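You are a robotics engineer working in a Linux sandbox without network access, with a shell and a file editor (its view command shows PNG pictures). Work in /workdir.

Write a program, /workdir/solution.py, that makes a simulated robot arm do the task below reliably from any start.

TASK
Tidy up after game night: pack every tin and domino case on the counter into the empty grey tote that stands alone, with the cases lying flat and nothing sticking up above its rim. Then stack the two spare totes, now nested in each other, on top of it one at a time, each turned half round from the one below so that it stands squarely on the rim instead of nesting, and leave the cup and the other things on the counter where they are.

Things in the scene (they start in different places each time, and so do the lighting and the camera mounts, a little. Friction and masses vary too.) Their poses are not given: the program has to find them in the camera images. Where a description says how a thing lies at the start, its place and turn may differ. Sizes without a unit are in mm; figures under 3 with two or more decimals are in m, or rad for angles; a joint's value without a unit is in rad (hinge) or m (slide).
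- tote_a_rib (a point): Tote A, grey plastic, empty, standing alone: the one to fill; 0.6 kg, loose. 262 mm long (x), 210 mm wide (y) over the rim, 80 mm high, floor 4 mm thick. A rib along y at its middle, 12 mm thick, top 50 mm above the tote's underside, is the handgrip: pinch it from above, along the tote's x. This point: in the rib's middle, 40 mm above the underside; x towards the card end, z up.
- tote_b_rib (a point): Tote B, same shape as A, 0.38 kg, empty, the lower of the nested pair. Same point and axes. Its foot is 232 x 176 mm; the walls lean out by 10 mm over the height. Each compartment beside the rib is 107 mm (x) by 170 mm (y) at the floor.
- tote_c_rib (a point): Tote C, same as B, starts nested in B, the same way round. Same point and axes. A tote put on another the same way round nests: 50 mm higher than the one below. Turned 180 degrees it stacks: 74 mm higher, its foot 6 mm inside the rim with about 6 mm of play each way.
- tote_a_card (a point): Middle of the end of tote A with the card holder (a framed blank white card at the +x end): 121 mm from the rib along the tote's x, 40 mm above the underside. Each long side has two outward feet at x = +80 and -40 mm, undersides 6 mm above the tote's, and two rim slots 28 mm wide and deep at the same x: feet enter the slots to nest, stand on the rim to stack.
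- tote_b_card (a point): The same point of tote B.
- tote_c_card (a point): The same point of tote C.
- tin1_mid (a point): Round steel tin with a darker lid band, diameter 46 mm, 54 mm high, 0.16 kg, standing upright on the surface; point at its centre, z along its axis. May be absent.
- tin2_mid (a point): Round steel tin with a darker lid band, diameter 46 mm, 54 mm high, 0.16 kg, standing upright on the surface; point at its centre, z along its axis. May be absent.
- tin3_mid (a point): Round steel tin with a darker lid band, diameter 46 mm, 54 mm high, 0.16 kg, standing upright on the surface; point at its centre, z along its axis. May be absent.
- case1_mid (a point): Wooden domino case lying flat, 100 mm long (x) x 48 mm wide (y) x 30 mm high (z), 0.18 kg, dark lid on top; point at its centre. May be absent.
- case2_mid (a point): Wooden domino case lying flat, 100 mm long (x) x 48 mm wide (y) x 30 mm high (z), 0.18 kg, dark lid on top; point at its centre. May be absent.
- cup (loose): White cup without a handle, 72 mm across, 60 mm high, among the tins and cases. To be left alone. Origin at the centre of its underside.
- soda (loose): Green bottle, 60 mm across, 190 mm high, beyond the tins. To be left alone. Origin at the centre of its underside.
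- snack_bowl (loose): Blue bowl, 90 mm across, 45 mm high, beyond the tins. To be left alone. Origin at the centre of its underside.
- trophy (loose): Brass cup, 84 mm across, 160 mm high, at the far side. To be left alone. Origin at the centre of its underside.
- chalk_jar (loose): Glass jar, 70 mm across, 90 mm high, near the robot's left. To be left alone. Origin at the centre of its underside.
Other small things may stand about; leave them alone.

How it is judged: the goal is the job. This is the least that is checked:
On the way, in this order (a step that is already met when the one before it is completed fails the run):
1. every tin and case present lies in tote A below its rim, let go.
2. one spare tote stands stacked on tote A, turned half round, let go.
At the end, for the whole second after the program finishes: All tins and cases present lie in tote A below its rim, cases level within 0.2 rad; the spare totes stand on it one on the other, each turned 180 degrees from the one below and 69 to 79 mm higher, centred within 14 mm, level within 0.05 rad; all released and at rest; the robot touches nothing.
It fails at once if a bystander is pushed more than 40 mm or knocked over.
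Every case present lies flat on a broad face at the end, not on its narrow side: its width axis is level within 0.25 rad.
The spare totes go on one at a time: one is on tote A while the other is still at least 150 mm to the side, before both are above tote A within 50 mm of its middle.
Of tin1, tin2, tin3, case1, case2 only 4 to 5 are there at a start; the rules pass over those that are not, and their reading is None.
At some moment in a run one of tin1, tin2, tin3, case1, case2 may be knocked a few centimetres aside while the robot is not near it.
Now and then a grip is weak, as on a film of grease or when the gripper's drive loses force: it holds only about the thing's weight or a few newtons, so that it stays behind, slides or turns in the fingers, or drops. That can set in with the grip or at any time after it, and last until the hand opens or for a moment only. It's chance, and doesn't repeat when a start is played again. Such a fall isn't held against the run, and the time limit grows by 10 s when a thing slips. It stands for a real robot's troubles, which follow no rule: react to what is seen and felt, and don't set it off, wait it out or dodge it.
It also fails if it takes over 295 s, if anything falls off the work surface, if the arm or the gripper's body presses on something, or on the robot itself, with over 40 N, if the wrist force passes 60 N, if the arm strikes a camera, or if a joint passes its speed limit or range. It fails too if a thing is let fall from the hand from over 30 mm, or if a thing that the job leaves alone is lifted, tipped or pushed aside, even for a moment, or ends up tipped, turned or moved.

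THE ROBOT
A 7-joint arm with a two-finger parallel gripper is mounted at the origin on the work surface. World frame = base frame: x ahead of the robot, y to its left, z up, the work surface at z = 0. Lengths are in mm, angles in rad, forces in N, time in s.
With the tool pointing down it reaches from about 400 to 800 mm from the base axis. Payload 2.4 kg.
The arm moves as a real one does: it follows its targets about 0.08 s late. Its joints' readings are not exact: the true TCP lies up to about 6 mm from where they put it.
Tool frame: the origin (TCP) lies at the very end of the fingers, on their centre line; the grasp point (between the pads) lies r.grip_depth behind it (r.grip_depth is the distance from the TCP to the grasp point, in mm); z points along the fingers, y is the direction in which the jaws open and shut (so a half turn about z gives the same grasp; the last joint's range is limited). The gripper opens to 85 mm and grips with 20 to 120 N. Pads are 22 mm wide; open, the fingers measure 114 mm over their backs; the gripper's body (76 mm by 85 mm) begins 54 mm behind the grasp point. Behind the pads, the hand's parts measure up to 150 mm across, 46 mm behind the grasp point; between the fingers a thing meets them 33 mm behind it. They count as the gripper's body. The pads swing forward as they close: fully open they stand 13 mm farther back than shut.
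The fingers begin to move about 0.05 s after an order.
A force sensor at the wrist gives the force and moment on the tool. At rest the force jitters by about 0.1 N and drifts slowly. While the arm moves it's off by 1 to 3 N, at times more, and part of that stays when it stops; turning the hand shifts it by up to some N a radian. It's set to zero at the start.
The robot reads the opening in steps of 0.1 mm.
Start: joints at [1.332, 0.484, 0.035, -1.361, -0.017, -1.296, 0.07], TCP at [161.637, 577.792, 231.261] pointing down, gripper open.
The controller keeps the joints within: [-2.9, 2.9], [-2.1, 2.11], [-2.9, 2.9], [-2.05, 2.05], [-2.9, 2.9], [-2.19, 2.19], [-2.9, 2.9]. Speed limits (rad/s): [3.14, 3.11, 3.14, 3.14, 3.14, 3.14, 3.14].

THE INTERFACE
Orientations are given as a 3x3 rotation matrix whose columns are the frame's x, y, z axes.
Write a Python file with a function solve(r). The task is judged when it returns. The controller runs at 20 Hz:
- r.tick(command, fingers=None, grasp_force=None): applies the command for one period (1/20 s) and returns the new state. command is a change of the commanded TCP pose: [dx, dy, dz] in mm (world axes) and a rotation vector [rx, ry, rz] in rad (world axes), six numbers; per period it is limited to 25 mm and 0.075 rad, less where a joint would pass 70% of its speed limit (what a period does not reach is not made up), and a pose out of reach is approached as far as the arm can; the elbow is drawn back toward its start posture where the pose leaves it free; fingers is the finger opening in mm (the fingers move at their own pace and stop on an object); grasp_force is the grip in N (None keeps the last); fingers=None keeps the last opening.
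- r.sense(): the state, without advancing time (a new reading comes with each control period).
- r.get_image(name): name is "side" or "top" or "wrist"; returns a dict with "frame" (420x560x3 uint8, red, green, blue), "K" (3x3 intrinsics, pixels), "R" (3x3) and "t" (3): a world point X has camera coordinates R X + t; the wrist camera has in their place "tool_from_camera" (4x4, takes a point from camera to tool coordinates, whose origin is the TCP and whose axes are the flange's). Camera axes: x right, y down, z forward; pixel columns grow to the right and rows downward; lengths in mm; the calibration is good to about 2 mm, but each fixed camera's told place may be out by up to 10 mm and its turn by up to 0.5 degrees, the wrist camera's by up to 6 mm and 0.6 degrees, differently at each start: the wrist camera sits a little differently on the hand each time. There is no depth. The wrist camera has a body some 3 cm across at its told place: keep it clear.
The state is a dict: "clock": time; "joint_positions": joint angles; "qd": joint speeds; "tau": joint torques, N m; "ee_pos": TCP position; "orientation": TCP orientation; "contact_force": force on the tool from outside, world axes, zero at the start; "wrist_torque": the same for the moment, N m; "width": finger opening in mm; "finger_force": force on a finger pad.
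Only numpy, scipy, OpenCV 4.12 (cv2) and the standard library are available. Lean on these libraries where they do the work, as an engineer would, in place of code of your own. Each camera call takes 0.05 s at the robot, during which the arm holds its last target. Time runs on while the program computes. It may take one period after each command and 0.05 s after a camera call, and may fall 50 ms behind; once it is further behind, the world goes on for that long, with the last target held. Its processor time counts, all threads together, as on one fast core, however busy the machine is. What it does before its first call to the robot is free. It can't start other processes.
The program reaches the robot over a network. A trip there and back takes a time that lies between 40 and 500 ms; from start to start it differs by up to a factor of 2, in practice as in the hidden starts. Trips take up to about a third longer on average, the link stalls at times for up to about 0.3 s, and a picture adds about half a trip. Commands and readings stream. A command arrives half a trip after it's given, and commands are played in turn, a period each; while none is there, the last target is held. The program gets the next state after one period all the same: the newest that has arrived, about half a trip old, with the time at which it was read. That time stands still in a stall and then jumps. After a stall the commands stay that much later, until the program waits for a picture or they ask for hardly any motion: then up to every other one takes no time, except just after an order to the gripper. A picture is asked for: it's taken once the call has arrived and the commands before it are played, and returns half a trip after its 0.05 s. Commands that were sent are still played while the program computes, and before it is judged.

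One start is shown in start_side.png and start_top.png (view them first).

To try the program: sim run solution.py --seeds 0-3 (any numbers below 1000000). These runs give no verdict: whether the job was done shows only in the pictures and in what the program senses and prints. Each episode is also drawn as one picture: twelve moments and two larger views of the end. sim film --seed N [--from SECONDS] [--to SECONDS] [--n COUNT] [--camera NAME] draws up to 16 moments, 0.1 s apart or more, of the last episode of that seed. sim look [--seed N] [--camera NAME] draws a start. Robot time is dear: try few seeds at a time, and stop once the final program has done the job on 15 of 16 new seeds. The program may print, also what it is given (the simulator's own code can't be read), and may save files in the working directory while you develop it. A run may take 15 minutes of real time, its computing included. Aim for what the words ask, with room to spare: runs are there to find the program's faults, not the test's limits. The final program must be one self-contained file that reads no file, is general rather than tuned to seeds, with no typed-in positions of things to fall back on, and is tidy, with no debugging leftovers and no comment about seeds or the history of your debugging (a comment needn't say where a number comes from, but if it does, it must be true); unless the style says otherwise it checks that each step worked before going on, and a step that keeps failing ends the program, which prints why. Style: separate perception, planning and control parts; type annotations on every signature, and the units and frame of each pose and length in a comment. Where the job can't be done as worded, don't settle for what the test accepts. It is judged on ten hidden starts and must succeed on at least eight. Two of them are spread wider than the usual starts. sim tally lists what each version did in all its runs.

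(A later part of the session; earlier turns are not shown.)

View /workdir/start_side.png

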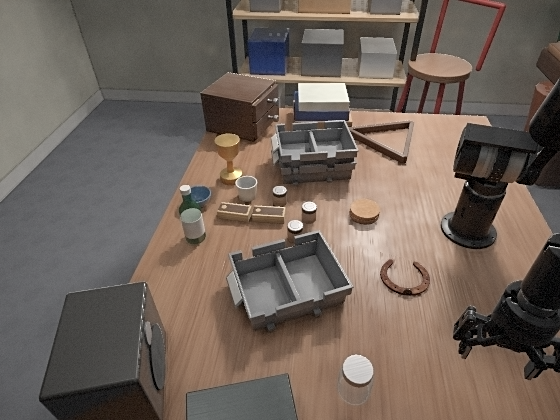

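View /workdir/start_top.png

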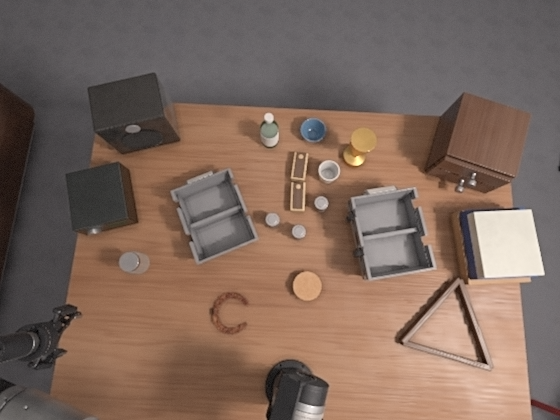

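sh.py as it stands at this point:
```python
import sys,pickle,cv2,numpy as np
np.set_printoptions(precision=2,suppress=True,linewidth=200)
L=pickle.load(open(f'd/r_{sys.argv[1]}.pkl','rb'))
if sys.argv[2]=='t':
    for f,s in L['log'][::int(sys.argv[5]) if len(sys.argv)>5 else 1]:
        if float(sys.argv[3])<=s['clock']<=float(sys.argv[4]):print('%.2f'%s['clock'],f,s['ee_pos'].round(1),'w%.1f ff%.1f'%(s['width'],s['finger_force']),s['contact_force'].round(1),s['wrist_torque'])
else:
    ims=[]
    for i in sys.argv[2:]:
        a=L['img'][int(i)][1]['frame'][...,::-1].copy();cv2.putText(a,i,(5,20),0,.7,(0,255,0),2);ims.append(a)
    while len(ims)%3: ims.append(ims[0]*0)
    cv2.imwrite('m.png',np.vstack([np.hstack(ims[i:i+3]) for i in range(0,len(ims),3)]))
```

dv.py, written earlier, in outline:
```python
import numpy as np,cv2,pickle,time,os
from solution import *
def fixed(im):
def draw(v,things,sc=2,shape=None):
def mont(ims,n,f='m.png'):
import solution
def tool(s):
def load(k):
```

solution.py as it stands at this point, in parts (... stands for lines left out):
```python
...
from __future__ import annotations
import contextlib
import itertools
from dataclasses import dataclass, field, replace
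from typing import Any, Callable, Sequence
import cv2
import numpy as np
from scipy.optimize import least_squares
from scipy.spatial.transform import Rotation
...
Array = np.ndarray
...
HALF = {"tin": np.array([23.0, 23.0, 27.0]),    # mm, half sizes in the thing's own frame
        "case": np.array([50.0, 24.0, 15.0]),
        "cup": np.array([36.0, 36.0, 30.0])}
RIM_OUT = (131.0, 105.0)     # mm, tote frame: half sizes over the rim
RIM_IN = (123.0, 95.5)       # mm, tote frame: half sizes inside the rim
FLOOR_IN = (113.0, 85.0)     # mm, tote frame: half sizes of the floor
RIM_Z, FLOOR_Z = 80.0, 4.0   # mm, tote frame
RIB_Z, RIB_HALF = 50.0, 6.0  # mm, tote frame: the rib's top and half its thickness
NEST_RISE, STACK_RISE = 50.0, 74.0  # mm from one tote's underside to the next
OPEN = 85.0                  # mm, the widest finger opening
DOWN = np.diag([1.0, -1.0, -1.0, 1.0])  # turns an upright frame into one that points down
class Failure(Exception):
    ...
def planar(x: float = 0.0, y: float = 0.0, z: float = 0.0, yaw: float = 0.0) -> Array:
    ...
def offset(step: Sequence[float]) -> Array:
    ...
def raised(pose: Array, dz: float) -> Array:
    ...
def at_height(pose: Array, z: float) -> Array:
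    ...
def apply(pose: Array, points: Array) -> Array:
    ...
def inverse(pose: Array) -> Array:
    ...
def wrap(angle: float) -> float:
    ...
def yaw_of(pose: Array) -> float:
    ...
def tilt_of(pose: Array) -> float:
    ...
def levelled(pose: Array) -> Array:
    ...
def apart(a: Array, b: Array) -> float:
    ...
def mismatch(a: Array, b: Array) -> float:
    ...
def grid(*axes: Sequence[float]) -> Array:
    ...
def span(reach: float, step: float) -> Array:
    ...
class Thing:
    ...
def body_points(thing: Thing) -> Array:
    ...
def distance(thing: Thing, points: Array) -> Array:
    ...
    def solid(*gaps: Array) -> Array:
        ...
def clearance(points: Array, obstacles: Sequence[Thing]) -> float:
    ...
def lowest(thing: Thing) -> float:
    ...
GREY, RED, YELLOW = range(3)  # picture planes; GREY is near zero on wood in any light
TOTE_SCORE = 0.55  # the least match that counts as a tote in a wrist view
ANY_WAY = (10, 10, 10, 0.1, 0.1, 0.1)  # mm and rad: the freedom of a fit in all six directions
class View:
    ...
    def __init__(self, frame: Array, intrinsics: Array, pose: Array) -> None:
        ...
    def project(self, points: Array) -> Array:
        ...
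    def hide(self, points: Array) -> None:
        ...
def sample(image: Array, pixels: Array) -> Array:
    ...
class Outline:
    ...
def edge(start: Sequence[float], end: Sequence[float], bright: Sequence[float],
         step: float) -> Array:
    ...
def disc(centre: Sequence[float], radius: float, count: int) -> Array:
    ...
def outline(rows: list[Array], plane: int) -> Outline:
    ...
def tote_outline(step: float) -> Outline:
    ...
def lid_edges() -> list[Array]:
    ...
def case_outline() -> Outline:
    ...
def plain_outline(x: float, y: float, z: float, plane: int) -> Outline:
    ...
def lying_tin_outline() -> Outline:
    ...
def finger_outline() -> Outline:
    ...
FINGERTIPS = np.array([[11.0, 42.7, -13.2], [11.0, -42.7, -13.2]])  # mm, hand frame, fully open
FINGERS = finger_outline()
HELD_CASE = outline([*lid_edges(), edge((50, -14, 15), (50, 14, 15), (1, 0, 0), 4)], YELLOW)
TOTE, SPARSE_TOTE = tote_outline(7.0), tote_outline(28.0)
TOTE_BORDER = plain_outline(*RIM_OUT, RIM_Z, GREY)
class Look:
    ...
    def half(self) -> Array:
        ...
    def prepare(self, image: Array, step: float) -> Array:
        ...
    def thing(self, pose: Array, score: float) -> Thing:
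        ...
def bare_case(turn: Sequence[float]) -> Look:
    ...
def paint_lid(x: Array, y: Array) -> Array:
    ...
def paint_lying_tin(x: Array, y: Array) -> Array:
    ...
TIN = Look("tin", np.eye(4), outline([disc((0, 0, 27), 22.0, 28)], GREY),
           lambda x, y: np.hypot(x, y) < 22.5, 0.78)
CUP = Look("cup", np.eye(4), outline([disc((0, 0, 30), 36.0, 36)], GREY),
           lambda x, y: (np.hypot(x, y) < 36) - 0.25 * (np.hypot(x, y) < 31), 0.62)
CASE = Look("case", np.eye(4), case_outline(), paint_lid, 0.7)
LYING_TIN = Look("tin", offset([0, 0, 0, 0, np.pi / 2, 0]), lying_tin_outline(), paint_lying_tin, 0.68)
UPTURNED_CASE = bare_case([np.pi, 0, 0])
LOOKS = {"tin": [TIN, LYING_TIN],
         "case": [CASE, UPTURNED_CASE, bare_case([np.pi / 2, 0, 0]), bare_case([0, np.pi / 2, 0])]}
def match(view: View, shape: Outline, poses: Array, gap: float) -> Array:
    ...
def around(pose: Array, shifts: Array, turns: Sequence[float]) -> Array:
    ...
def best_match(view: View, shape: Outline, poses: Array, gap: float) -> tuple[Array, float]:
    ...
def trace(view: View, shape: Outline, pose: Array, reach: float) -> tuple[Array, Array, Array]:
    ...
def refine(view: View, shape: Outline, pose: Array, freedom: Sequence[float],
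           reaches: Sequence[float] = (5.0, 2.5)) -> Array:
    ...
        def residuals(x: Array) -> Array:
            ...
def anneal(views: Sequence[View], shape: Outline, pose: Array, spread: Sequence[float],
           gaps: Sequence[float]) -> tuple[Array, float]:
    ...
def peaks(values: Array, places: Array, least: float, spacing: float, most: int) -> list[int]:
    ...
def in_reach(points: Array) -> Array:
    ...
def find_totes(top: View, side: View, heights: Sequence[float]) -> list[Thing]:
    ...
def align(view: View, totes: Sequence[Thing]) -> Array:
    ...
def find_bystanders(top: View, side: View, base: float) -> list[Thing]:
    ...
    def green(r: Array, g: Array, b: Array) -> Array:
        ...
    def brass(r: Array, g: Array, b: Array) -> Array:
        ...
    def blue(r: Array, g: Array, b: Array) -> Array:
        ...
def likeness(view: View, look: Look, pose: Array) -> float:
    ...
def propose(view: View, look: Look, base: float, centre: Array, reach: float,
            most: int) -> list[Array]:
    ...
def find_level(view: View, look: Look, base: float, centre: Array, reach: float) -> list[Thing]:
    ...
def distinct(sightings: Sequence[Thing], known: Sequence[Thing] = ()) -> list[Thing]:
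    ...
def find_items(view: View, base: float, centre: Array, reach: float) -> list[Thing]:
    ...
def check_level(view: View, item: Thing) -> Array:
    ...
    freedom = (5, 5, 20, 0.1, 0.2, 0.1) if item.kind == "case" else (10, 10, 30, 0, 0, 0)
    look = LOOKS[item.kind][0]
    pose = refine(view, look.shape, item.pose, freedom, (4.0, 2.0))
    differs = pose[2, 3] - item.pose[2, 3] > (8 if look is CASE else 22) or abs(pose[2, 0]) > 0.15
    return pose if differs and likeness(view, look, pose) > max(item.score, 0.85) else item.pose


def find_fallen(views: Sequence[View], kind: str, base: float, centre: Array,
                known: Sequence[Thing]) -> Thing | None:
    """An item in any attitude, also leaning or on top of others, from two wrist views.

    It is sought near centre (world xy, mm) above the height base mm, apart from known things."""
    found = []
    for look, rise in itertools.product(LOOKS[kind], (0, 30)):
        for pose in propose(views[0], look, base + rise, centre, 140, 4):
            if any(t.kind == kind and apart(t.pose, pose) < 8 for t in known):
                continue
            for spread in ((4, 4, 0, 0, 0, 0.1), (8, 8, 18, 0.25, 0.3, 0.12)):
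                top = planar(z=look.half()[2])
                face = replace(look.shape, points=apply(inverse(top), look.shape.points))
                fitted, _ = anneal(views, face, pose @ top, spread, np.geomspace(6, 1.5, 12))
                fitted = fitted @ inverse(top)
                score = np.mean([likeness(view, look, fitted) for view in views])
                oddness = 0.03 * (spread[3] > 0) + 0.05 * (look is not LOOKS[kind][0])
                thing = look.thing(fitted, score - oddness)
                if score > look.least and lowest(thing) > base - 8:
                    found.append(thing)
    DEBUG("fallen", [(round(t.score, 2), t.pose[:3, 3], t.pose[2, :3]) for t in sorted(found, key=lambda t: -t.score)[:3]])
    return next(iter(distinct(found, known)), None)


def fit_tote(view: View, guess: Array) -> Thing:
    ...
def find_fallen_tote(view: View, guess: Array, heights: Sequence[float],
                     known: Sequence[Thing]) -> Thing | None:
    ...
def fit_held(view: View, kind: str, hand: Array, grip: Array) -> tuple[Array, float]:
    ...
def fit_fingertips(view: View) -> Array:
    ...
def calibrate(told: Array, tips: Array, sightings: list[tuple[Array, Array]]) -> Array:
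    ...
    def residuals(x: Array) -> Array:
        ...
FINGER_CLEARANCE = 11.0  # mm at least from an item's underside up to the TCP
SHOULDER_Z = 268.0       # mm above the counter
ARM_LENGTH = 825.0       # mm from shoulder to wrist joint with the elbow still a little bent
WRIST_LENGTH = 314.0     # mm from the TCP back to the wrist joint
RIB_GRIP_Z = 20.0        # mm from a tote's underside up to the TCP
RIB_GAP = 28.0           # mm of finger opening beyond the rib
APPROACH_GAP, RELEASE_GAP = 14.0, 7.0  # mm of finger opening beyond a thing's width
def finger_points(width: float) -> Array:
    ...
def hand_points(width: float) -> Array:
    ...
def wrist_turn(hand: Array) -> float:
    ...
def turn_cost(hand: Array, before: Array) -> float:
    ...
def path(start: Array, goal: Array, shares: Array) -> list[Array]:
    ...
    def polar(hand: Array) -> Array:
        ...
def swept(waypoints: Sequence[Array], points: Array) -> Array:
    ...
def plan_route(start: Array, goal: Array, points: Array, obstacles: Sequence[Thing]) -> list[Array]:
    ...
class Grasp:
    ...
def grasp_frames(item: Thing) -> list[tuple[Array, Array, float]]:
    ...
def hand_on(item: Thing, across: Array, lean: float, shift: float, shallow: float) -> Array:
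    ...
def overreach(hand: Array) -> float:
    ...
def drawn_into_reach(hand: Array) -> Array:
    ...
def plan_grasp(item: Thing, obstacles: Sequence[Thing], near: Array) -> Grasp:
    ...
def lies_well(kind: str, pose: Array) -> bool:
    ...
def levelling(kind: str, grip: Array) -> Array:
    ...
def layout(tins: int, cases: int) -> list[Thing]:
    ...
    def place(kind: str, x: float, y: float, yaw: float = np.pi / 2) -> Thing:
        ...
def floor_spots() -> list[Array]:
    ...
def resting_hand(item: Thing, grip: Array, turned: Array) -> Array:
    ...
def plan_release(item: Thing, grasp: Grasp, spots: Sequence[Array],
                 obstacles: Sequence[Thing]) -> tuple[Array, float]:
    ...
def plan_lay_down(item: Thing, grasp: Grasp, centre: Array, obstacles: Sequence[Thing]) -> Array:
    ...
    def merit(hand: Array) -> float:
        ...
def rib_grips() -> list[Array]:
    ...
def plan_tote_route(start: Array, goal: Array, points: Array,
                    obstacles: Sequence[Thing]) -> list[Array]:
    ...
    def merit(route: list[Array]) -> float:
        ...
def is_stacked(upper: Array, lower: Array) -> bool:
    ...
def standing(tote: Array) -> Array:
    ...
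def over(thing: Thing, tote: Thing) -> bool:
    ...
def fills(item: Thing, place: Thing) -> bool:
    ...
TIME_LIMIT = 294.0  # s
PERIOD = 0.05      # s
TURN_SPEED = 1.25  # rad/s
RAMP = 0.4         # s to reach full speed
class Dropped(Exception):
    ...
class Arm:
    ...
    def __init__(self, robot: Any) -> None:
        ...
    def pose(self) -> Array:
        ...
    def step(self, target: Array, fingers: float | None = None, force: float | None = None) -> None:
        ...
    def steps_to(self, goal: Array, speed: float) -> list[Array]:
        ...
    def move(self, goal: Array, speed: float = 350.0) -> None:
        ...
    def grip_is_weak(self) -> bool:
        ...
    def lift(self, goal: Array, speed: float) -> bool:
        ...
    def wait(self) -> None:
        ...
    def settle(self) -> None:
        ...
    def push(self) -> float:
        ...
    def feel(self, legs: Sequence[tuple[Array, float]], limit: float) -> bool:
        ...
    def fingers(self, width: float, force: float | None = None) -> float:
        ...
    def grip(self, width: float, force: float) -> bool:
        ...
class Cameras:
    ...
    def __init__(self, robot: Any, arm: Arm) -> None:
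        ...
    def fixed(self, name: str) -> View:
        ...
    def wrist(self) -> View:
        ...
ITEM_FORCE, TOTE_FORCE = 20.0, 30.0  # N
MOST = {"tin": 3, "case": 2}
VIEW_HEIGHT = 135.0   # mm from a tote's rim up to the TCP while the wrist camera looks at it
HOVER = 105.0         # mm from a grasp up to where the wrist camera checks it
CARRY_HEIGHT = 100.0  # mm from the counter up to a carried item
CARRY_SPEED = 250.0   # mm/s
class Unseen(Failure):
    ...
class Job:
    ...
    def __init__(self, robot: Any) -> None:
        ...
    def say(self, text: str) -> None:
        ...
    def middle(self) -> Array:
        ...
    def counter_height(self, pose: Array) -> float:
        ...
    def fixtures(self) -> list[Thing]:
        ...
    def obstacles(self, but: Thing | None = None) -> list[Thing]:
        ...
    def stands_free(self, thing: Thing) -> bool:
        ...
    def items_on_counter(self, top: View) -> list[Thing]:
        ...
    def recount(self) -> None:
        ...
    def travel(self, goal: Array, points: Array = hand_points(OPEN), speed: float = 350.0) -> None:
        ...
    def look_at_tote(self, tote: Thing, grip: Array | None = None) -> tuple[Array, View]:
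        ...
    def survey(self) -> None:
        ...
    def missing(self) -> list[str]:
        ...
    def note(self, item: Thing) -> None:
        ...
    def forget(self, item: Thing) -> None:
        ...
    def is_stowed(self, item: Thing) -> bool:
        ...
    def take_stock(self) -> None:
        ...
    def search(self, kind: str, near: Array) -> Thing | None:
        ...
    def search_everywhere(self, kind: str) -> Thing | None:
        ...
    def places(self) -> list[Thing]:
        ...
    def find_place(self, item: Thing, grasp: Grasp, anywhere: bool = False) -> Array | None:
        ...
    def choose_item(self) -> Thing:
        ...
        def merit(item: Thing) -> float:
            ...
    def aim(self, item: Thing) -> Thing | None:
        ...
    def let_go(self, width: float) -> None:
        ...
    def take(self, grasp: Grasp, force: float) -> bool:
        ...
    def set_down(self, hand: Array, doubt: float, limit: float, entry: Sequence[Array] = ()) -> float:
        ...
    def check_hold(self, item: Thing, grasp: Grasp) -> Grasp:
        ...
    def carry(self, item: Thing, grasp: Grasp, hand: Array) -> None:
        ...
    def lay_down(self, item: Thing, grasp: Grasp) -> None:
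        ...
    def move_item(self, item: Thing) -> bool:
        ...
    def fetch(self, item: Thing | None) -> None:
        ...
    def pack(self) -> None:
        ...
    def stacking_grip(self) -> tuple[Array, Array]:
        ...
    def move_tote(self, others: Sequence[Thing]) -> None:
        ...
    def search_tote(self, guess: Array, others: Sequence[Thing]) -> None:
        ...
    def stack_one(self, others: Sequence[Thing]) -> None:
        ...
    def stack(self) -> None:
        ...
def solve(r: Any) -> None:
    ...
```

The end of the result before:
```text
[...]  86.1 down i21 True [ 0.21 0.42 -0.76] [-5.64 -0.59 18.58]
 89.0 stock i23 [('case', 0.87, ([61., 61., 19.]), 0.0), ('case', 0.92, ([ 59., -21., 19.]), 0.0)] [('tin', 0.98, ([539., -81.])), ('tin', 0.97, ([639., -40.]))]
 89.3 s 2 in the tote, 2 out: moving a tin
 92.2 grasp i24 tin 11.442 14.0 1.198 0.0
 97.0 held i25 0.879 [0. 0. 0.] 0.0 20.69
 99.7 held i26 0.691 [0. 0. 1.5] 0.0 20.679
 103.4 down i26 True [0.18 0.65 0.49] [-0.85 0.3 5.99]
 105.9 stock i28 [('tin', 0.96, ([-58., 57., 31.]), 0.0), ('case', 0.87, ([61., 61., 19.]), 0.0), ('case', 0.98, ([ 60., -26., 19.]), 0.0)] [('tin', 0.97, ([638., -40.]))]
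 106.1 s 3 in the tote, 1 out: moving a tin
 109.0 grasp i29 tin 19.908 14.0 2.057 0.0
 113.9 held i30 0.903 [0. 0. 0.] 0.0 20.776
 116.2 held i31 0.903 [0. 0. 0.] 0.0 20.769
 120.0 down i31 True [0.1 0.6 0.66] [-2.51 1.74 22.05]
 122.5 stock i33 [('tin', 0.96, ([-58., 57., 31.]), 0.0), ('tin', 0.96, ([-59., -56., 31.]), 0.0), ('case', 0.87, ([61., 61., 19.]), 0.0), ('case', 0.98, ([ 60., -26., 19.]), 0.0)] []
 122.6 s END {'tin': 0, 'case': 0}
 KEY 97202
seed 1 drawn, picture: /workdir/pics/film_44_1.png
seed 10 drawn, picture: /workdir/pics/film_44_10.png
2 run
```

```bash
cd /workdir; python3 sh.py 97202 8 12 16 17 19 32
```

View /workdir/m.png

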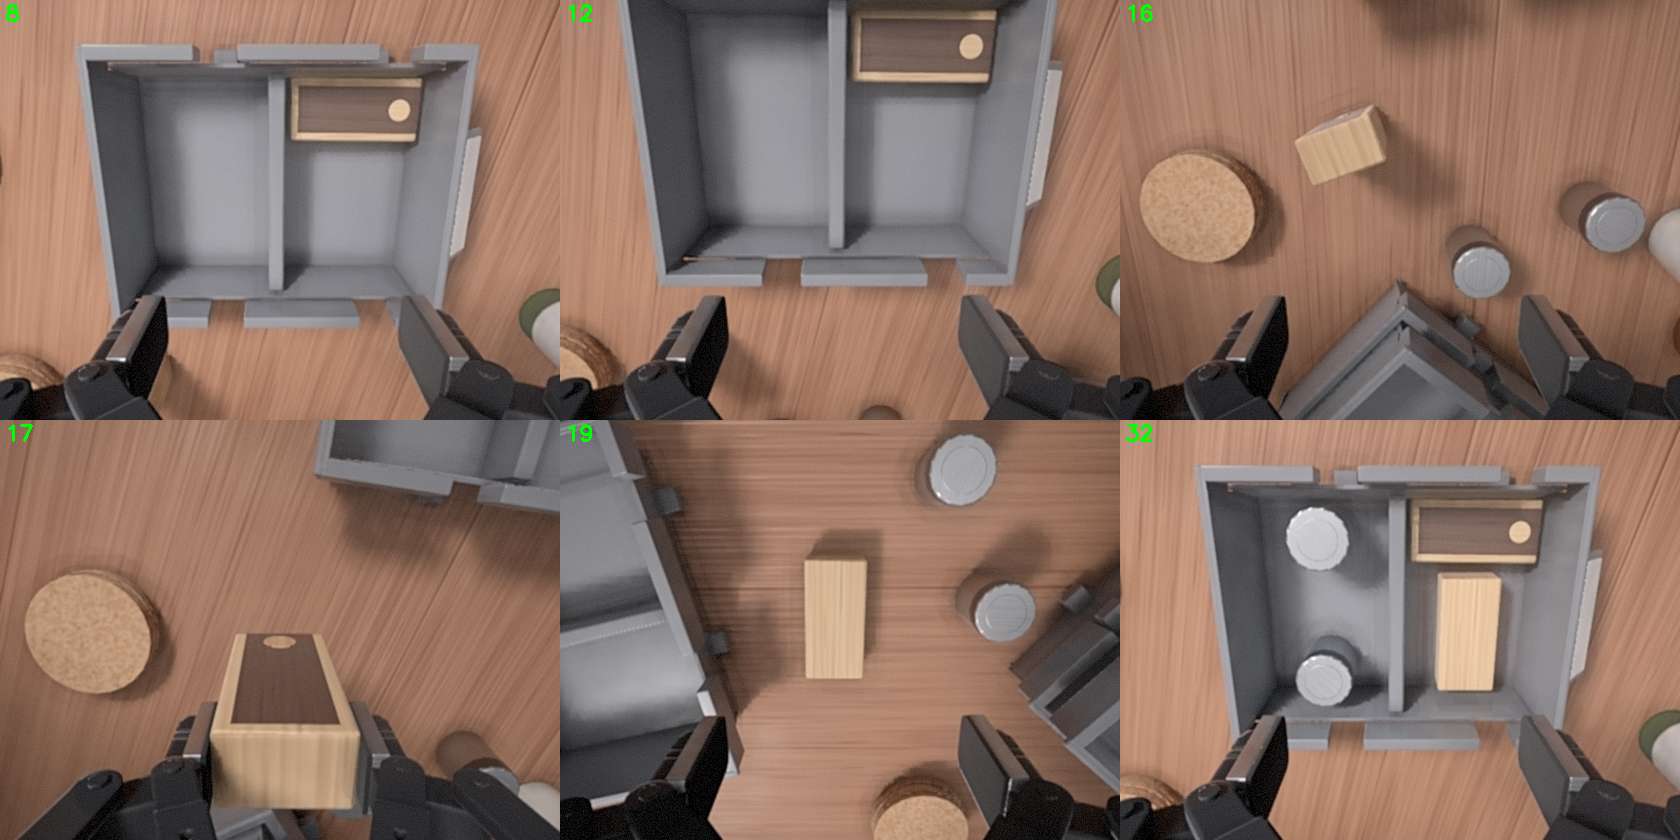

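```bash
cd /workdir; python3 - <<'E'
s=open('src/1_percep.py').read()
s=s.replace("def find_fallen(",'''def face_lid(views: Sequence[View], pose: Array) -> Array:
    """The pose of a case on its side or end, turned over if need be so that z points to the lid."""
    evidence = 0.0
    for view, side in itertools.product(views, (1, -1)):
        face = apply(pose, grid(span(20, 10), span(8, 8), [side * HALF["case"][2]]))
        facing = max(side * pose[:3, 2] @ (view.pose[:3, 3] - face[0]) - 10, 0)
        yellow, red = (sample(view.planes[p], view.project(face)[None]).sum() for p in (YELLOW, RED))
        evidence += side * facing * (0.55 * red - yellow) / (red + 1)
    return pose if evidence >= 0 else pose @ DOWN


def find_fallen(''',1)
s=s.replace("    return next(iter(distinct(found, known)), None)",'''    item = next(iter(distinct(found, known)), None)
    if item is not None and kind == "case" and tilt_of(item.pose) > 1.2:
        item.pose = face_lid(views, item.pose)
    return item''')
open('src/1_percep.py','w').write(s)
E
cat > a9.py <<'E'
from dv import *
L=load('97202');V=[wv(L,16),wv(L,15)];t=find_fallen(V,'case',-6.2,np.array([435,23]),[]);print(t.pose[:3,2],tool(L['img'][17][2])[:3,0])
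for v in V:
  for side in(1,-1):
    face=apply(t.pose,grid(span(20,10),span(8,8),[side*15]));print(side,side*t.pose[:3,2]@(v.pose[:3,3]-face[0]),[sample(v.planes[p], v.project(face)[None]).mean() for p in (YELLOW, RED)])
c=Thing('case',planar(560,0,18,.3)@offset([0,0,0,np.pi/2,0,0]),HALF['case']);T=[Thing('tote',planar(520,300,0)),Thing('tote',planar(520,-300,50))]
for flip in(np.eye(4),DOWN):
    c.pose=c.pose@flip;g=plan_grasp(c,T,planar(500,0,200)@DOWN);h=plan_lay_down(c,g,planar(570,0,-6),T);print(g.width,h[:3],wrist_turn(h),(h@g.grip)[:3,2],lowest(replace(c,pose=h@g.grip)))
E
python3 a9.py; cat src/*.py | grep -v 'DEBUG(' > solution.py; awk 'length>104' solution.py | wc -l; sed -n '/^# Control/,$p' solution.py | head -330
```

```bash
cd /workdir; cat src/*.py | grep -v 'DEBUG(' | sed -n '/^# Control/,$p' | tail -n +331
```

```text
fallen [(0.83, array([433.89,  23.23,  43.8 ]), array([-1.,  0.,  0.])), (0.81, array([438.32,  31.2 ,  49.86]), array([-0.99,  0.11, -0.08])), (0.81, array([437.3 ,  26.64,  48.62]), array([-1.  , -0.05,  0.02]))]
[-0.35  0.94  0.  ] [-0.36  0.93  0.  ]
1 11.974863909102995 [38.410038, 176.4922]
-1 -41.97486256598689 [97.80763, 201.66162]
1 77.34876418934651 [34.668312, 121.97192]
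-1 -107.34876284623041 [99.529366, 206.68086]
30.0 [[  1.    -0.     0.   570.  ]
 [  0.    -0.66  -0.75 -53.01]
 [  0.     0.75  -0.66  20.79]] 0.09272477865566575 [ 0.   -0.66  0.75] -3.6758117198782116
30.0 [[  0.71   0.47  -0.53 567.88]
 [  0.71  -0.47   0.53   2.12]
 [ -0.    -0.75  -0.66  20.79]] 0.781656262909824 [-0.47  0.47  0.75] -3.6758117198782116
3
# Control
# ======================================================================================

TIME_LIMIT = 294.0  # s
PERIOD = 0.05      # s
TURN_SPEED = 1.25  # rad/s
RAMP = 0.4         # s to reach full speed


class Dropped(Exception):
    """The fingers have closed on nothing: what they held is gone."""


class Arm:
    """Smooth moves, moves that stop on contact, and the gripper."""

    def __init__(self, robot: Any) -> None:
        self.robot = robot
        self.state = robot.sense()
        self.target = self.pose()  # the commanded hand pose
        self.held_width = 0.0      # mm between the pads while they hold something
        self.deadline = TIME_LIMIT  # s
        self.grip_force = 0.0      # N, as ordered for the last grip

    def pose(self) -> Array:
        """The hand pose as the joints report it."""
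        pose = np.eye(4)
        pose[:3, :3], pose[:3, 3] = self.state["orientation"], self.state["ee_pos"]
        return pose

    def step(self, target: Array, fingers: float | None = None, force: float | None = None) -> None:
        turn = Rotation.from_matrix(target[:3, :3] @ self.target[:3, :3].T).as_rotvec()
        self.state = self.robot.tick(np.r_[target[:3, 3] - self.target[:3, 3], turn], fingers, force)
        self.target = target
        if self.state["clock"] > self.deadline:
            raise Failure("time is up")
        if self.state["width"] < self.held_width - 6:
            self.held_width = 0.0
            self.deadline += 10
            self.step(at_height(target, max(target[2, 3], self.pose()[2, 3] + 4)))  # stop sinking
            raise Dropped

    def steps_to(self, goal: Array, speed: float) -> list[Array]:
        """One hand pose a period, at up to speed mm/s, with a soft start and stop."""
        length = np.linalg.norm(goal[:3, 3] - self.target[:3, 3])
        turns = wrist_turn(self.target), wrist_turn(goal)
        swing = wrap(yaw_of(goal) - turns[1] - yaw_of(self.target) + turns[0])
        angle = max(abs(turns[1] - turns[0] + swing), abs(turns[1] - turns[0]))
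        angle += 2 * np.linalg.norm(goal[:3, 2] - self.target[:3, 2])
        if length < 0.05 and angle < 1e-4:
            return []
        cruise = max(length / speed, angle / (TURN_SPEED if max(np.abs(turns)) < 2.8 else 0.6))
        ramp = RAMP if speed > 100 else RAMP / 3
        pace = np.convolve(np.ones(int(cruise / PERIOD) + 1), np.hanning(int(ramp / PERIOD) + 5)[1:-1])
        return path(self.target, goal, np.cumsum(pace) / pace.sum())

    def move(self, goal: Array, speed: float = 350.0) -> None:
        for target in self.steps_to(goal, speed):
            self.step(target)

    def grip_is_weak(self) -> bool:
        return self.state["finger_force"] < 0.8 * self.grip_force

    def lift(self, goal: Array, speed: float) -> bool:
        """Like move, but stops and returns false as soon as the grip is felt to weaken."""
        for target in self.steps_to(goal, speed):
            if self.grip_is_weak():
                return False
            self.step(target)
        return True

    def wait(self) -> None:
        """Holds the target until the arm has come to rest."""
        calm = 0
        for count in range(50):
            before, clock = self.pose(), self.state["clock"]
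            self.step(self.target)
            arrived = mismatch(self.pose(), self.target) < 2 or count > 16
            if not arrived or mismatch(self.pose(), before) > 0.25:
                calm = 0
            elif self.state["clock"] > clock:
                calm += 1
            if calm >= 3:
                return

    def settle(self) -> None:
        """Comes to rest in free air, and makes up what the controller left out on the way."""
        goal = self.target
        for _ in range(3):
            self.wait()
            self.target = self.pose()
            if mismatch(goal, self.target) < 2.5:
                return
            self.move(goal, 150)

    def push(self) -> float:
        """The upward force on the hand, N."""
        return float(self.state["contact_force"][2])

    def feel(self, legs: Sequence[tuple[Array, float]], limit: float) -> bool:
        """Moves through (goal, speed) legs unless the push grows by limit N; true if it did."""
        rest = self.push()
        for goal, speed in [*legs, (None, 0.0)]:
            for target in [self.target] * 6 if goal is None else self.steps_to(goal, speed):
                clock = self.state["clock"]
                self.step(target)
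                while self.state["clock"] == clock:  # no moving on without a fresh reading
                    self.step(target)
                if self.push() - rest > limit:
                    self.step(at_height(self.target, self.pose()[2, 3]))
                    self.wait()
                    return True
        return False

    def fingers(self, width: float, force: float | None = None) -> float:
        """Drives the fingers towards width mm and returns the opening at which they stop."""
        self.held_width = 0.0
        self.step(self.target, width, force)
        start = since = self.state["clock"]
        first = last = self.state["width"]
        while self.state["clock"] - start < 2.5:
            self.step(self.target)
            now, opening = self.state["clock"], self.state["width"]
            if abs(opening - last) > 0.25:
                since, last = now, opening
            begun = abs(opening - first) > 1 or now - start > 1
            if abs(opening - width) < 1 or (begun and now - since > 0.22):
                break
        return float(self.state["width"])

    def grip(self, width: float, force: float) -> bool:
        """Closes on a thing width mm across; true if the opening and the pad force agree."""
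        opening = self.fingers(0.0, force)
        if abs(opening - width) > 4:
            return False
        self.held_width, self.grip_force = opening, force
        return not self.grip_is_weak()


class Cameras:
    """Takes calibrated views."""

    def __init__(self, robot: Any, arm: Arm) -> None:
        self.robot, self.arm = robot, arm
        image = robot.get_image("wrist")
        self.told = np.asarray(image["tool_from_camera"], float)
        self.tips = fit_fingertips(View(image["frame"], image["K"], self.told))
        self.mount = calibrate(self.told, self.tips, [])  # the wrist camera in the hand's frame
        self.corrections = {"top": np.eye(4), "side": np.eye(4)}  # world frame

    def fixed(self, name: str) -> View:
        image = self.robot.get_image(name)
        from_world = np.vstack([np.c_[image["R"], image["t"]], [0, 0, 0, 1]])
        return View(image["frame"], image["K"], self.corrections[name] @ inverse(from_world))

    def wrist(self) -> View:
        self.arm.settle()
        image = self.robot.get_image("wrist")
        self.arm.state = self.robot.sense()
        hand = self.arm.pose()
        view = View(image["frame"], image["K"], hand @ self.mount)
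        for side in (1, -1):
            finger = apply(hand, finger_points(self.arm.state["width"]) * [1, side, 1])
            for part in np.split(finger.reshape(5, -1, 3), [8], axis=1):
                view.hide(part.reshape(-1, 3))
        view.hide(apply(hand, grid([0, 20], [-45, 45], [-75])))  # the palm
        return view


# ======================================================================================
# The job
# ======================================================================================

ITEM_FORCE, TOTE_FORCE = 20.0, 30.0  # N
MOST = {"tin": 3, "case": 2}
VIEW_HEIGHT = 135.0   # mm from a tote's rim up to the TCP while the wrist camera looks at it
HOVER = 105.0         # mm from a grasp up to where the wrist camera checks it
CARRY_HEIGHT = 100.0  # mm from the counter up to a carried item
CARRY_SPEED = 250.0   # mm/s


class Unseen(Failure):
    """A tote is not where it was expected."""


class Job:
    """Keeps track of the scene and works through the task, checking each step."""

    def __init__(self, robot: Any) -> None:
        self.arm = Arm(robot)
        self.cameras = Cameras(robot, self.arm)
        top, side = self.cameras.fixed("top"), self.cameras.fixed("side")
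        totes = sorted(find_totes(top, side, (0.0, NEST_RISE))[:2], key=lambda t: t.pose[2, 3])
        if len(totes) < 2:
            raise Failure("the lone tote and the nested pair are not both in view")
        self.tote, self.spare = totes  # the tote to fill or stack on, and the next one to fetch
        self.first_views = {"top": top, "side": side}  # taken while the arm hides nothing
        self.bystanders = find_bystanders(top, side, 0.0)
        self.loose: list[Thing] = []   # items on the counter
        self.packed: list[Thing] = []  # items in the tote
        self.count = dict.fromkeys(MOST, 0)
        self.lost = dict.fromkeys(MOST, 0)  # items that were seen once and then not found again

    def say(self, text: str) -> None:
        print(f"{self.arm.state['clock']:6.1f} s  {text}")

    # ---- The scene ----

    def middle(self) -> Array:
        """World xy in mm of the middle of the counter between the totes."""
        return (self.tote.pose[:2, 3] + self.spare.pose[:2, 3]) / 2 * 1.1

    def counter_height(self, pose: Array) -> float:
        """The counter's height in mm near a pose, as the arm's inexact joint readings put it."""
        weights = apart(pose, self.spare.pose), apart(pose, self.tote.pose)
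        heights = self.tote.pose[2, 3], self.spare.pose[2, 3] - NEST_RISE
        return float(np.average(heights, weights=weights))

    def fixtures(self) -> list[Thing]:
        return [self.tote, self.spare, *self.bystanders]

    def obstacles(self, but: Thing | None = None) -> list[Thing]:
        return [t for t in self.fixtures() + self.loose + self.packed if t is not but]

    def stands_free(self, thing: Thing) -> bool:
        """Whether a sighting lies on the open counter, not on a tote or a bystander."""
        return (not any(over(thing, tote) for tote in (self.tote, self.spare))
                and clearance(thing.pose[None, :3, 3], self.fixtures()) > 5)

    def items_on_counter(self, top: View) -> list[Thing]:
        counter = self.counter_height(planar(*self.middle()))
        return [t for t in find_items(top, counter, self.middle(), 300) if self.stands_free(t)]

    def recount(self) -> None:
        for kind, most in MOST.items():
            seen = sum(t.kind == kind for t in self.loose + self.packed)
            self.count[kind] = min(most, max(self.count[kind], seen))

    def travel(self, goal: Array, points: Array = hand_points(OPEN), speed: float = 350.0) -> None:
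        """Moves the hand to a pose, keeping the points (mm, hand frame) clear of the obstacles."""
        for waypoint in plan_route(self.arm.target, goal, points, self.obstacles()):
            self.arm.move(waypoint, speed)

    def look_at_tote(self, tote: Thing, grip: Array | None = None) -> tuple[Array, View]:
        """Measures a tote's pose from above, with the hand turned as in grip (tote frame)."""
        guess = tote.pose
        self.arm.step(self.arm.target, OPEN)
        for _ in range(3):
            hands = [levelled(guess) @ at_height(g, RIM_Z + VIEW_HEIGHT)
                     for g in (rib_grips() if grip is None else [grip])]
            self.travel(drawn_into_reach(min(hands, key=lambda h: turn_cost(h, self.arm.target))))
            view = self.cameras.wrist()
            found = fit_tote(view, guess)
            if found.score > TOTE_SCORE:
                if apart(found.pose, guess) < 20:
                    return found.pose, view
                guess = found.pose
        raise Unseen("the wrist camera cannot make out the tote")

    def survey(self) -> None:
        """Measures both totes, calibrates the cameras on them, and then maps the counter."""
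        spare, spare_view = self.look_at_tote(self.spare)
        spare_hand, sightings = self.arm.pose(), []
        for grip in sorted(rib_grips(), key=lambda g: turn_cost(self.tote.pose @ g, spare_hand)):
            turn = wrist_turn(self.tote.pose @ grip)
            pose, view = self.look_at_tote(self.tote, planar(yaw=np.clip(turn, -2.6, 2.6) - turn) @ grip)
            sightings.append((self.arm.pose(), inverse(view.pose) @ pose))
            self.tote.pose = standing(pose)
        old = self.cameras.mount
        self.cameras.mount = calibrate(self.cameras.told, self.cameras.tips, sightings)
        self.tote.pose = standing(sightings[-1][0] @ self.cameras.mount @ sightings[-1][1])
        self.spare.pose = standing(spare_hand @ self.cameras.mount @ inverse(spare_view.pose) @ spare)
        if abs(self.spare.pose[2, 3] - self.tote.pose[2, 3] - NEST_RISE) > 15:
            raise Failure("the totes are not one alone and two nested")
        for name, view in self.first_views.items():
            self.cameras.corrections[name] = align(view, [self.tote, self.spare])
            view.pose = self.cameras.corrections[name] @ view.pose
        top, counter = self.first_views["top"], self.counter_height(planar(*self.middle()))
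        self.bystanders = find_bystanders(top, self.first_views["side"], counter)
        cups = find_level(top, CUP, counter, self.middle(), 300)
        self.bystanders += [cup for cup in cups if self.stands_free(cup)][:1]
        self.loose = self.items_on_counter(top)
        self.recount()

    # ---- Packing ----

    def missing(self) -> list[str]:
        """The kinds of item of which fewer are accounted for than there are."""
        return [kind for kind, count in self.count.items()
                if sum(t.kind == kind for t in self.loose + self.packed) < count - self.lost[kind]]

    def note(self, item: Thing) -> None:
        (self.packed if over(item, self.tote) else self.loose).append(item)

    def forget(self, item: Thing) -> None:
        self.loose = [t for t in self.loose if t is not item]
        self.packed = [t for t in self.packed if t is not item]

    def is_stowed(self, item: Thing) -> bool:
        """Whether an item lies well in the tote, below where the next tote's underside will be."""
        top = apply(inverse(self.tote.pose) @ item.pose, body_points(item))[:, 2].max()
        return over(item, self.tote) and lies_well(item.kind, item.pose) and top < STACK_RISE - 5

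    def take_stock(self) -> None:
        """Looks into the tote with the wrist camera, and over the counter with the top one."""
        pose, view = self.look_at_tote(self.tote)
        self.tote.pose = standing(pose)
        floor, top = self.tote.pose[2, 3] + FLOOR_Z, self.cameras.fixed("top")
        remembered = self.packed + self.loose
        self.packed = [t for t in find_items(view, floor, pose[:2, 3], 125) if over(t, self.tote)]
        for item in self.packed:
            item.pose = check_level(view, item)
        self.loose = self.items_on_counter(top)
        for kind in self.missing():  # lying another way up in the tote, or hidden from view
            others = find_level(view, LOOKS[kind][1], floor, pose[:2, 3], 125)
            others = [t for t in others if over(t, self.tote)]
            others += [t for t in remembered if t.kind == kind
                       and all(apart(t.pose, o.pose) > 70 for o in self.loose if o.kind == kind)]
            for item in distinct(others, [self.tote, *self.loose, *self.packed]):
                if kind in self.missing():
                    self.note(item)
        self.recount()

    def search(self, kind: str, near: Array) -> Thing | None:
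        """Looks from two sides for an item that is not accounted for near a pose, and notes it."""
        self.arm.step(self.arm.target, OPEN)
        bearing, radius = np.arctan2(near[1, 3], near[0, 3]), np.hypot(*near[:2, 3])
        turn = np.clip(wrist_turn(self.arm.target), -2.2, 2.2)
        above = planar(yaw=bearing) @ planar(np.clip(radius, 470, 720), 0, 195, turn) @ DOWN
        views = []
```

```text
        for shift in (25, -45):
            self.travel(above @ planar(shift))
            views.insert(0, self.cameras.wrist())
        item = find_fallen(views, kind, self.counter_height(near), near[:2, 3], self.obstacles())
        if item is not None:
            if over(item, self.tote):
                item.pose = raised(item.pose, max(self.tote.pose[2, 3] + FLOOR_Z - lowest(item), 0))
            self.note(item)
        return item

    def search_everywhere(self, kind: str) -> Thing | None:
        """Searches the tote, then what resembles the item in the top view, then the open counter."""
        top = self.cameras.fixed("top")
        hints = [t for look in LOOKS[kind] for t in find_level(top, look, 0.0, self.middle(), 480)]
        hints = distinct([t for t in hints if self.stands_free(t)], self.obstacles())
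        for near in (self.tote.pose, *(t.pose for t in hints[:2]), planar(*self.middle())):
            item = self.search(kind, near)
            if item is not None:
                return item
        return None

    def places(self) -> list[Thing]:
        """The layout in the world."""
        return [replace(place, pose=self.tote.pose @ place.pose)
                for place in layout(self.count["tin"], self.count["case"])]

    def find_place(self, item: Thing, grasp: Grasp, anywhere: bool = False) -> Array | None:
        """The hand pose that sets the item in a free place of the layout, or else anywhere."""
        others = [t for t in self.packed if t is not item]
        empty = [p for p in self.places() if not any(fills(t, p) for t in others)]
        # The fingers need the places beside a crosswise case while they lay it down.
        ready = [place.pose for place in empty if place.kind == item.kind and not any(
            p.kind == "case" and 0 < apart(p.pose, place.pose) < 70 for p in empty)]
        nudges = sorted(grid(span(9, 3), span(6, 6)), key=np.linalg.norm)
        spots = [place @ planar(*nudge) for nudge in nudges for place in ready]
        for options in (spots, [self.tote.pose @ spot for spot in floor_spots() if anywhere]):
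            if options:
                hand, room = plan_release(item, grasp, options, [self.tote, *others, *self.bystanders])
                if room > 0:
                    return hand
        return None

    def choose_item(self) -> Thing:
        """The item to move next: preferably one with a free place and room for the fingers."""
        waiting = self.loose + [t for t in self.packed if not self.is_stowed(t)]
        astray = [t for t in self.packed if not any(fills(t, p) for p in self.places())]

        def merit(item: Thing) -> float:
            grasp = plan_grasp(item, self.obstacles(item), self.arm.target)
            placed = self.find_place(item, grasp) is not None
            if item not in waiting:
                return min(grasp.room, 2) - 4 if placed and grasp.room > -1 else -np.inf
            return (min(grasp.room, 6) + 2 * (item.kind == "case") + 20 * (item in self.packed)
                    - 13 * (not placed))

        return max(waiting + astray, key=merit)

    def aim(self, item: Thing) -> Thing | None:
        """Hovers over an item and measures it with the wrist camera; None if it is not there."""
        if tilt_of(item.pose) < 0.01:
            grasp = plan_grasp(item, self.obstacles(item), self.arm.target)
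            self.arm.step(self.arm.target, grasp.width + grasp.gap)
            self.travel(grasp.hand @ planar(z=-HOVER), hand_points(grasp.width + grasp.gap))
            view, centre = self.cameras.wrist(), item.pose[:2, 3]
            seen = find_items(view, lowest(item), centre, 100)
            seen += find_level(view, CUP, lowest(item), centre, 100)
            for other, fresh in itertools.product(self.obstacles(item), list(seen)):
                if other.kind == fresh.kind and apart(other.pose, fresh.pose) < 28 and fresh in seen:
                    other.pose = fresh.pose
                    seen.remove(fresh)
            same = [t for t in seen if t.kind == item.kind and apart(t.pose, item.pose) < 85
                    and t.score > LOOKS[t.kind][0].least + 0.07]
            if same:
                item.pose = min(same, key=lambda t: apart(t.pose, item.pose)).pose
                return item
        self.forget(item)
        return self.search(item.kind, item.pose)

    def let_go(self, width: float) -> None:
        """Opens the fingers to width mm and draws the hand back, then holds it level."""
        self.arm.fingers(width)
        self.arm.move(self.arm.target @ planar(z=-90), 200)
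        if tilt_of(self.arm.target) > 0.05:
            self.arm.move(raised(levelled(self.arm.target), 60) @ DOWN)

    def take(self, grasp: Grasp, force: float) -> bool:
        """Moves in and grips; backs off and returns false if that fails."""
        arm = self.arm
        arm.step(arm.target, grasp.width + grasp.gap)
        self.travel(grasp.hand @ planar(z=-75), hand_points(grasp.width + grasp.gap))
        arm.settle()
        legs = [(grasp.hand, 70.0)] if grasp.room > 3 else [(grasp.hand, 20.0)]
        blocked = arm.feel(legs, 8.0) and mismatch(arm.pose(), grasp.hand) > 6
        if not blocked and arm.grip(grasp.width, force):
            return True
        self.say("the fingers met something" if blocked else "the grip missed or is weak")
        self.let_go(grasp.width + grasp.gap)
        return False

    def set_down(self, hand: Array, doubt: float, limit: float, entry: Sequence[Array] = ()) -> float:
        """Lowers the load by the entry poses, slowly for the last doubt mm, until limit N is felt.

        Returns how far in mm the hand stopped above the planned pose."""
        poses = [p for p in (*entry, raised(hand, doubt)) if p[2, 3] < self.arm.target[2, 3]]
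        legs = [(pose, 60.0 if pose[2, 3] > hand[2, 3] + 30 else 35.0) for pose in poses]
        touched = self.arm.feel([*legs, (raised(hand, -3.5), 10.0)], limit)
        return float(self.arm.pose()[2, 3] - hand[2, 3])

    def check_hold(self, item: Thing, grasp: Grasp) -> Grasp:
        """The grasp as the wrist camera now shows it; the same object if nothing has slipped."""
        view = self.cameras.wrist()
        if grasp.grip[2, 2] > -0.7:  # its lid does not face the camera
            return grasp
        grip, score = fit_held(view, item.kind, self.arm.pose(), grasp.grip)
        slip = inverse(grasp.grip) @ grip
        if score > 0.45 and (np.linalg.norm(slip[:3, 3]) > 8 or tilt_of(slip) > 0.12):
            self.say(f"the {item.kind} has shifted in the fingers")
            return replace(grasp, grip=grip)
        return grasp

    def carry(self, item: Thing, grasp: Grasp, hand: Array) -> None:
        """Brings the held item above a hand pose, high enough to pass over the tote's rim."""
        load = apply(grasp.grip, body_points(item))
        below = hand[2, 3] - apply(hand, load)[:, 2].min()
        goal = at_height(hand, self.tote.pose[2, 3] + CARRY_HEIGHT + below)
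        self.travel(goal, np.vstack([hand_points(grasp.width), load]), CARRY_SPEED)

    def lay_down(self, item: Thing, grasp: Grasp) -> None:
        """Sets the held item on the counter, to be picked up afresh."""
        self.say(f"laying the {item.kind} on the counter to grip it afresh")
        centre = planar(*self.middle(), self.counter_height(planar(*self.middle())))
        hand = plan_lay_down(item, grasp, centre, self.obstacles())
        self.carry(item, grasp, hand)
        self.arm.settle()
        self.set_down(hand, 15, 4.0)
        self.let_go(grasp.width + 24)

    def move_item(self, item: Thing) -> bool:
        """Tries once to put a measured item in the tote; false if it is left below the hand."""
        arm, grasp = self.arm, plan_grasp(item, self.obstacles(item), self.arm.target)
        taken = self.take(grasp, ITEM_FORCE)
        self.forget(item)
        if not taken:
            return False
        rise = max(self.tote.pose[2, 3] + CARRY_HEIGHT - lowest(item), 30)
        if not arm.lift(raised(grasp.hand, rise), 160):
            self.say(f"the grip is weakening: putting the {item.kind} back")
            arm.wait()
            self.set_down(grasp.hand, 26, 4.0)
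            self.let_go(grasp.width + grasp.gap)
            return False
        grasp = self.check_hold(item, grasp)
        for _ in range(3):
            turned = levelling(item.kind, grasp.grip)
            release = self.find_place(item, grasp, tilt_of(turned) < 0.1 and abs(grasp.grip[0, 3]) < 8)
            if release is None or not lies_well(item.kind, turned @ grasp.grip):
                break
            # The walls lean outwards, so there is most room on the way in away from the rib.
            side = np.sign((inverse(self.tote.pose) @ release)[0, 3])
            entry = planar(*(2.5 * side * self.tote.pose[:2, 0]), 42) @ release
            self.carry(item, grasp, entry)
            planned, grasp = grasp, self.check_hold(item, grasp)
            if grasp is planned:
                if self.set_down(release, 7, 4.0, [entry]) < 24:
                    self.let_go(grasp.width + RELEASE_GAP)
                    return True
                self.say(f"the {item.kind} met something on its way in")
                arm.move(raised(release, CARRY_HEIGHT + 20), 160)
                grasp = self.check_hold(item, grasp)
                break
        self.lay_down(item, grasp)
        return False

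    def fetch(self, item: Thing | None) -> None:
        """Moves a measured item into the tote, picking it up again where it stays or falls."""
        for _ in range(3):
            if item is None:
                return
            try:
                if self.move_item(item):
                    return
                where = self.arm.pose()
            except Dropped:
                self.say(f"the {item.kind} slipped out of the fingers")
                where = self.arm.pose()
                self.arm.wait()
                self.arm.move(at_height(self.arm.target, max(where[2, 3], 150)), 200)
            if apart(where, self.tote.pose) < 120:
                return  # the next look into the tote shows how it lies
            item = self.search(item.kind, where)
            if item is not None and self.is_stowed(item):
                return

    def pack(self) -> None:
        for _ in range(16):
            self.take_stock()
            for kind in self.missing():
                if self.search_everywhere(kind) is None:
                    self.say(f"a {kind} is nowhere to be seen: going on without it")
                    self.lost[kind] += 1
            if not self.loose and all(self.is_stowed(t) for t in self.packed):
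                return
            item = self.choose_item()
            self.say(f"{len(self.packed)} in the tote, {len(self.loose)} out: moving a {item.kind}")
            self.fetch(self.aim(item))
        raise Failure("packing keeps failing")

    # ---- Stacking ----

    def stacking_grip(self) -> tuple[Array, Array]:
        """The spare tote's pose on the stack, and the grip (tote frame) that suits the wrist."""
        goal = levelled(self.tote.pose) @ planar(z=STACK_RISE, yaw=np.pi)
        return goal, min(rib_grips(), key=lambda g: max(abs(wrist_turn(self.spare.pose @ g)),
                                                        abs(wrist_turn(goal @ g))))

    def move_tote(self, others: Sequence[Thing]) -> None:
        """Tries once to put the measured spare tote on the stack, turned half round."""
        arm, (goal, grip) = self.arm, self.stacking_grip()
        hand = self.spare.pose @ grip
        if not self.take(Grasp(hand, inverse(grip), 2 * RIB_HALF, RIB_GAP, np.inf), TOTE_FORCE):
            return
        height = max(lowest(self.spare) + 15, *(t.pose[2, 3] + RIM_Z + 30 for t in others))
        if not arm.lift(raised(hand, height - lowest(self.spare)), 120):
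            self.say("the grip is weakening: putting the tote back")
            arm.wait()
            self.set_down(hand, 34, 8.0)
        else:
            load = apply(inverse(grip), body_points(self.spare))
            above = at_height(goal, height) @ grip
            for waypoint in plan_tote_route(arm.target, above, load, self.bystanders):
                arm.move(waypoint, CARRY_SPEED)
            arm.settle()
            self.set_down(goal @ grip, 34, 9.0)
            self.spare.pose = goal
        self.let_go(2 * RIB_HALF + RIB_GAP)

    def search_tote(self, guess: Array, others: Sequence[Thing]) -> None:
        """Finds the spare tote where it has fallen, from high above a guess at its pose."""
        arm, counter = self.arm, min(t.pose[2, 3] for t in others)
        arm.wait()
        height = max(arm.target[2, 3], self.tote.pose[2, 3] + 300)
        arm.move(drawn_into_reach(at_height(arm.target, height)), 200)
        arm.step(arm.target, OPEN)
        above = min((at_height(levelled(guess) @ grip, height) for grip in rib_grips()),
                    key=lambda hand: turn_cost(hand, arm.target))
        heights = np.arange(counter + 10, self.tote.pose[2, 3] + 100, 35)
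        for shift in (25, 85, -45):
            arm.move(drawn_into_reach(above @ planar(shift)))
            centre = planar(*(above @ planar(shift - 25))[:2, 3], 0, yaw_of(guess))
            found = find_fallen_tote(self.cameras.wrist(), centre, heights, others)
            if found is not None:
                self.spare.pose = found.pose
                return
        raise Failure("the spare tote is not to be found the right way up")

    def stack_one(self, others: Sequence[Thing]) -> None:
        """Stacks the spare tote and checks its seat; others: the totes that it must pass over."""
        for _ in range(6):
            grip = None if apart(self.spare.pose, self.tote.pose) < 50 else self.stacking_grip()[1]
            try:
                pose, _ = self.look_at_tote(self.spare, grip)
            except Unseen:
                self.search_tote(self.spare.pose, others)
                continue
            self.spare.pose = standing(pose)
            if is_stacked(pose, self.tote.pose):
                return
            held = inverse(self.stacking_grip()[1])
            try:
                self.move_tote(others)
            except Dropped:
                self.say("the tote slipped out of the fingers")
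                self.search_tote(self.arm.pose() @ held, others)
                if 170 < apart(self.spare.pose, self.tote.pose) < 380:  # it may have hit the stack
                    with contextlib.suppress(Unseen):
                        self.tote.pose = standing(self.look_at_tote(self.tote)[0])
        raise Failure("the spare tote does not come to stand on the stack")

    def stack(self) -> None:
        lower = Thing("tote", raised(self.spare.pose, -NEST_RISE))
        filled, upper = self.tote, self.spare
        self.say("stacking the first spare tote")
        self.stack_one([filled, lower])
        self.tote, self.spare = upper, lower
        self.say("stacking the second spare tote")
        self.stack_one([filled, upper])


def solve(r: Any) -> None:
    try:
        job = Job(r)
        job.survey()
        job.pack()
        job.stack()
        job.say(f"totes stacked, {len(job.packed)} of {sum(job.count.values())} items packed")
    except Failure as failure:
        print(f"giving up: {failure}")
```

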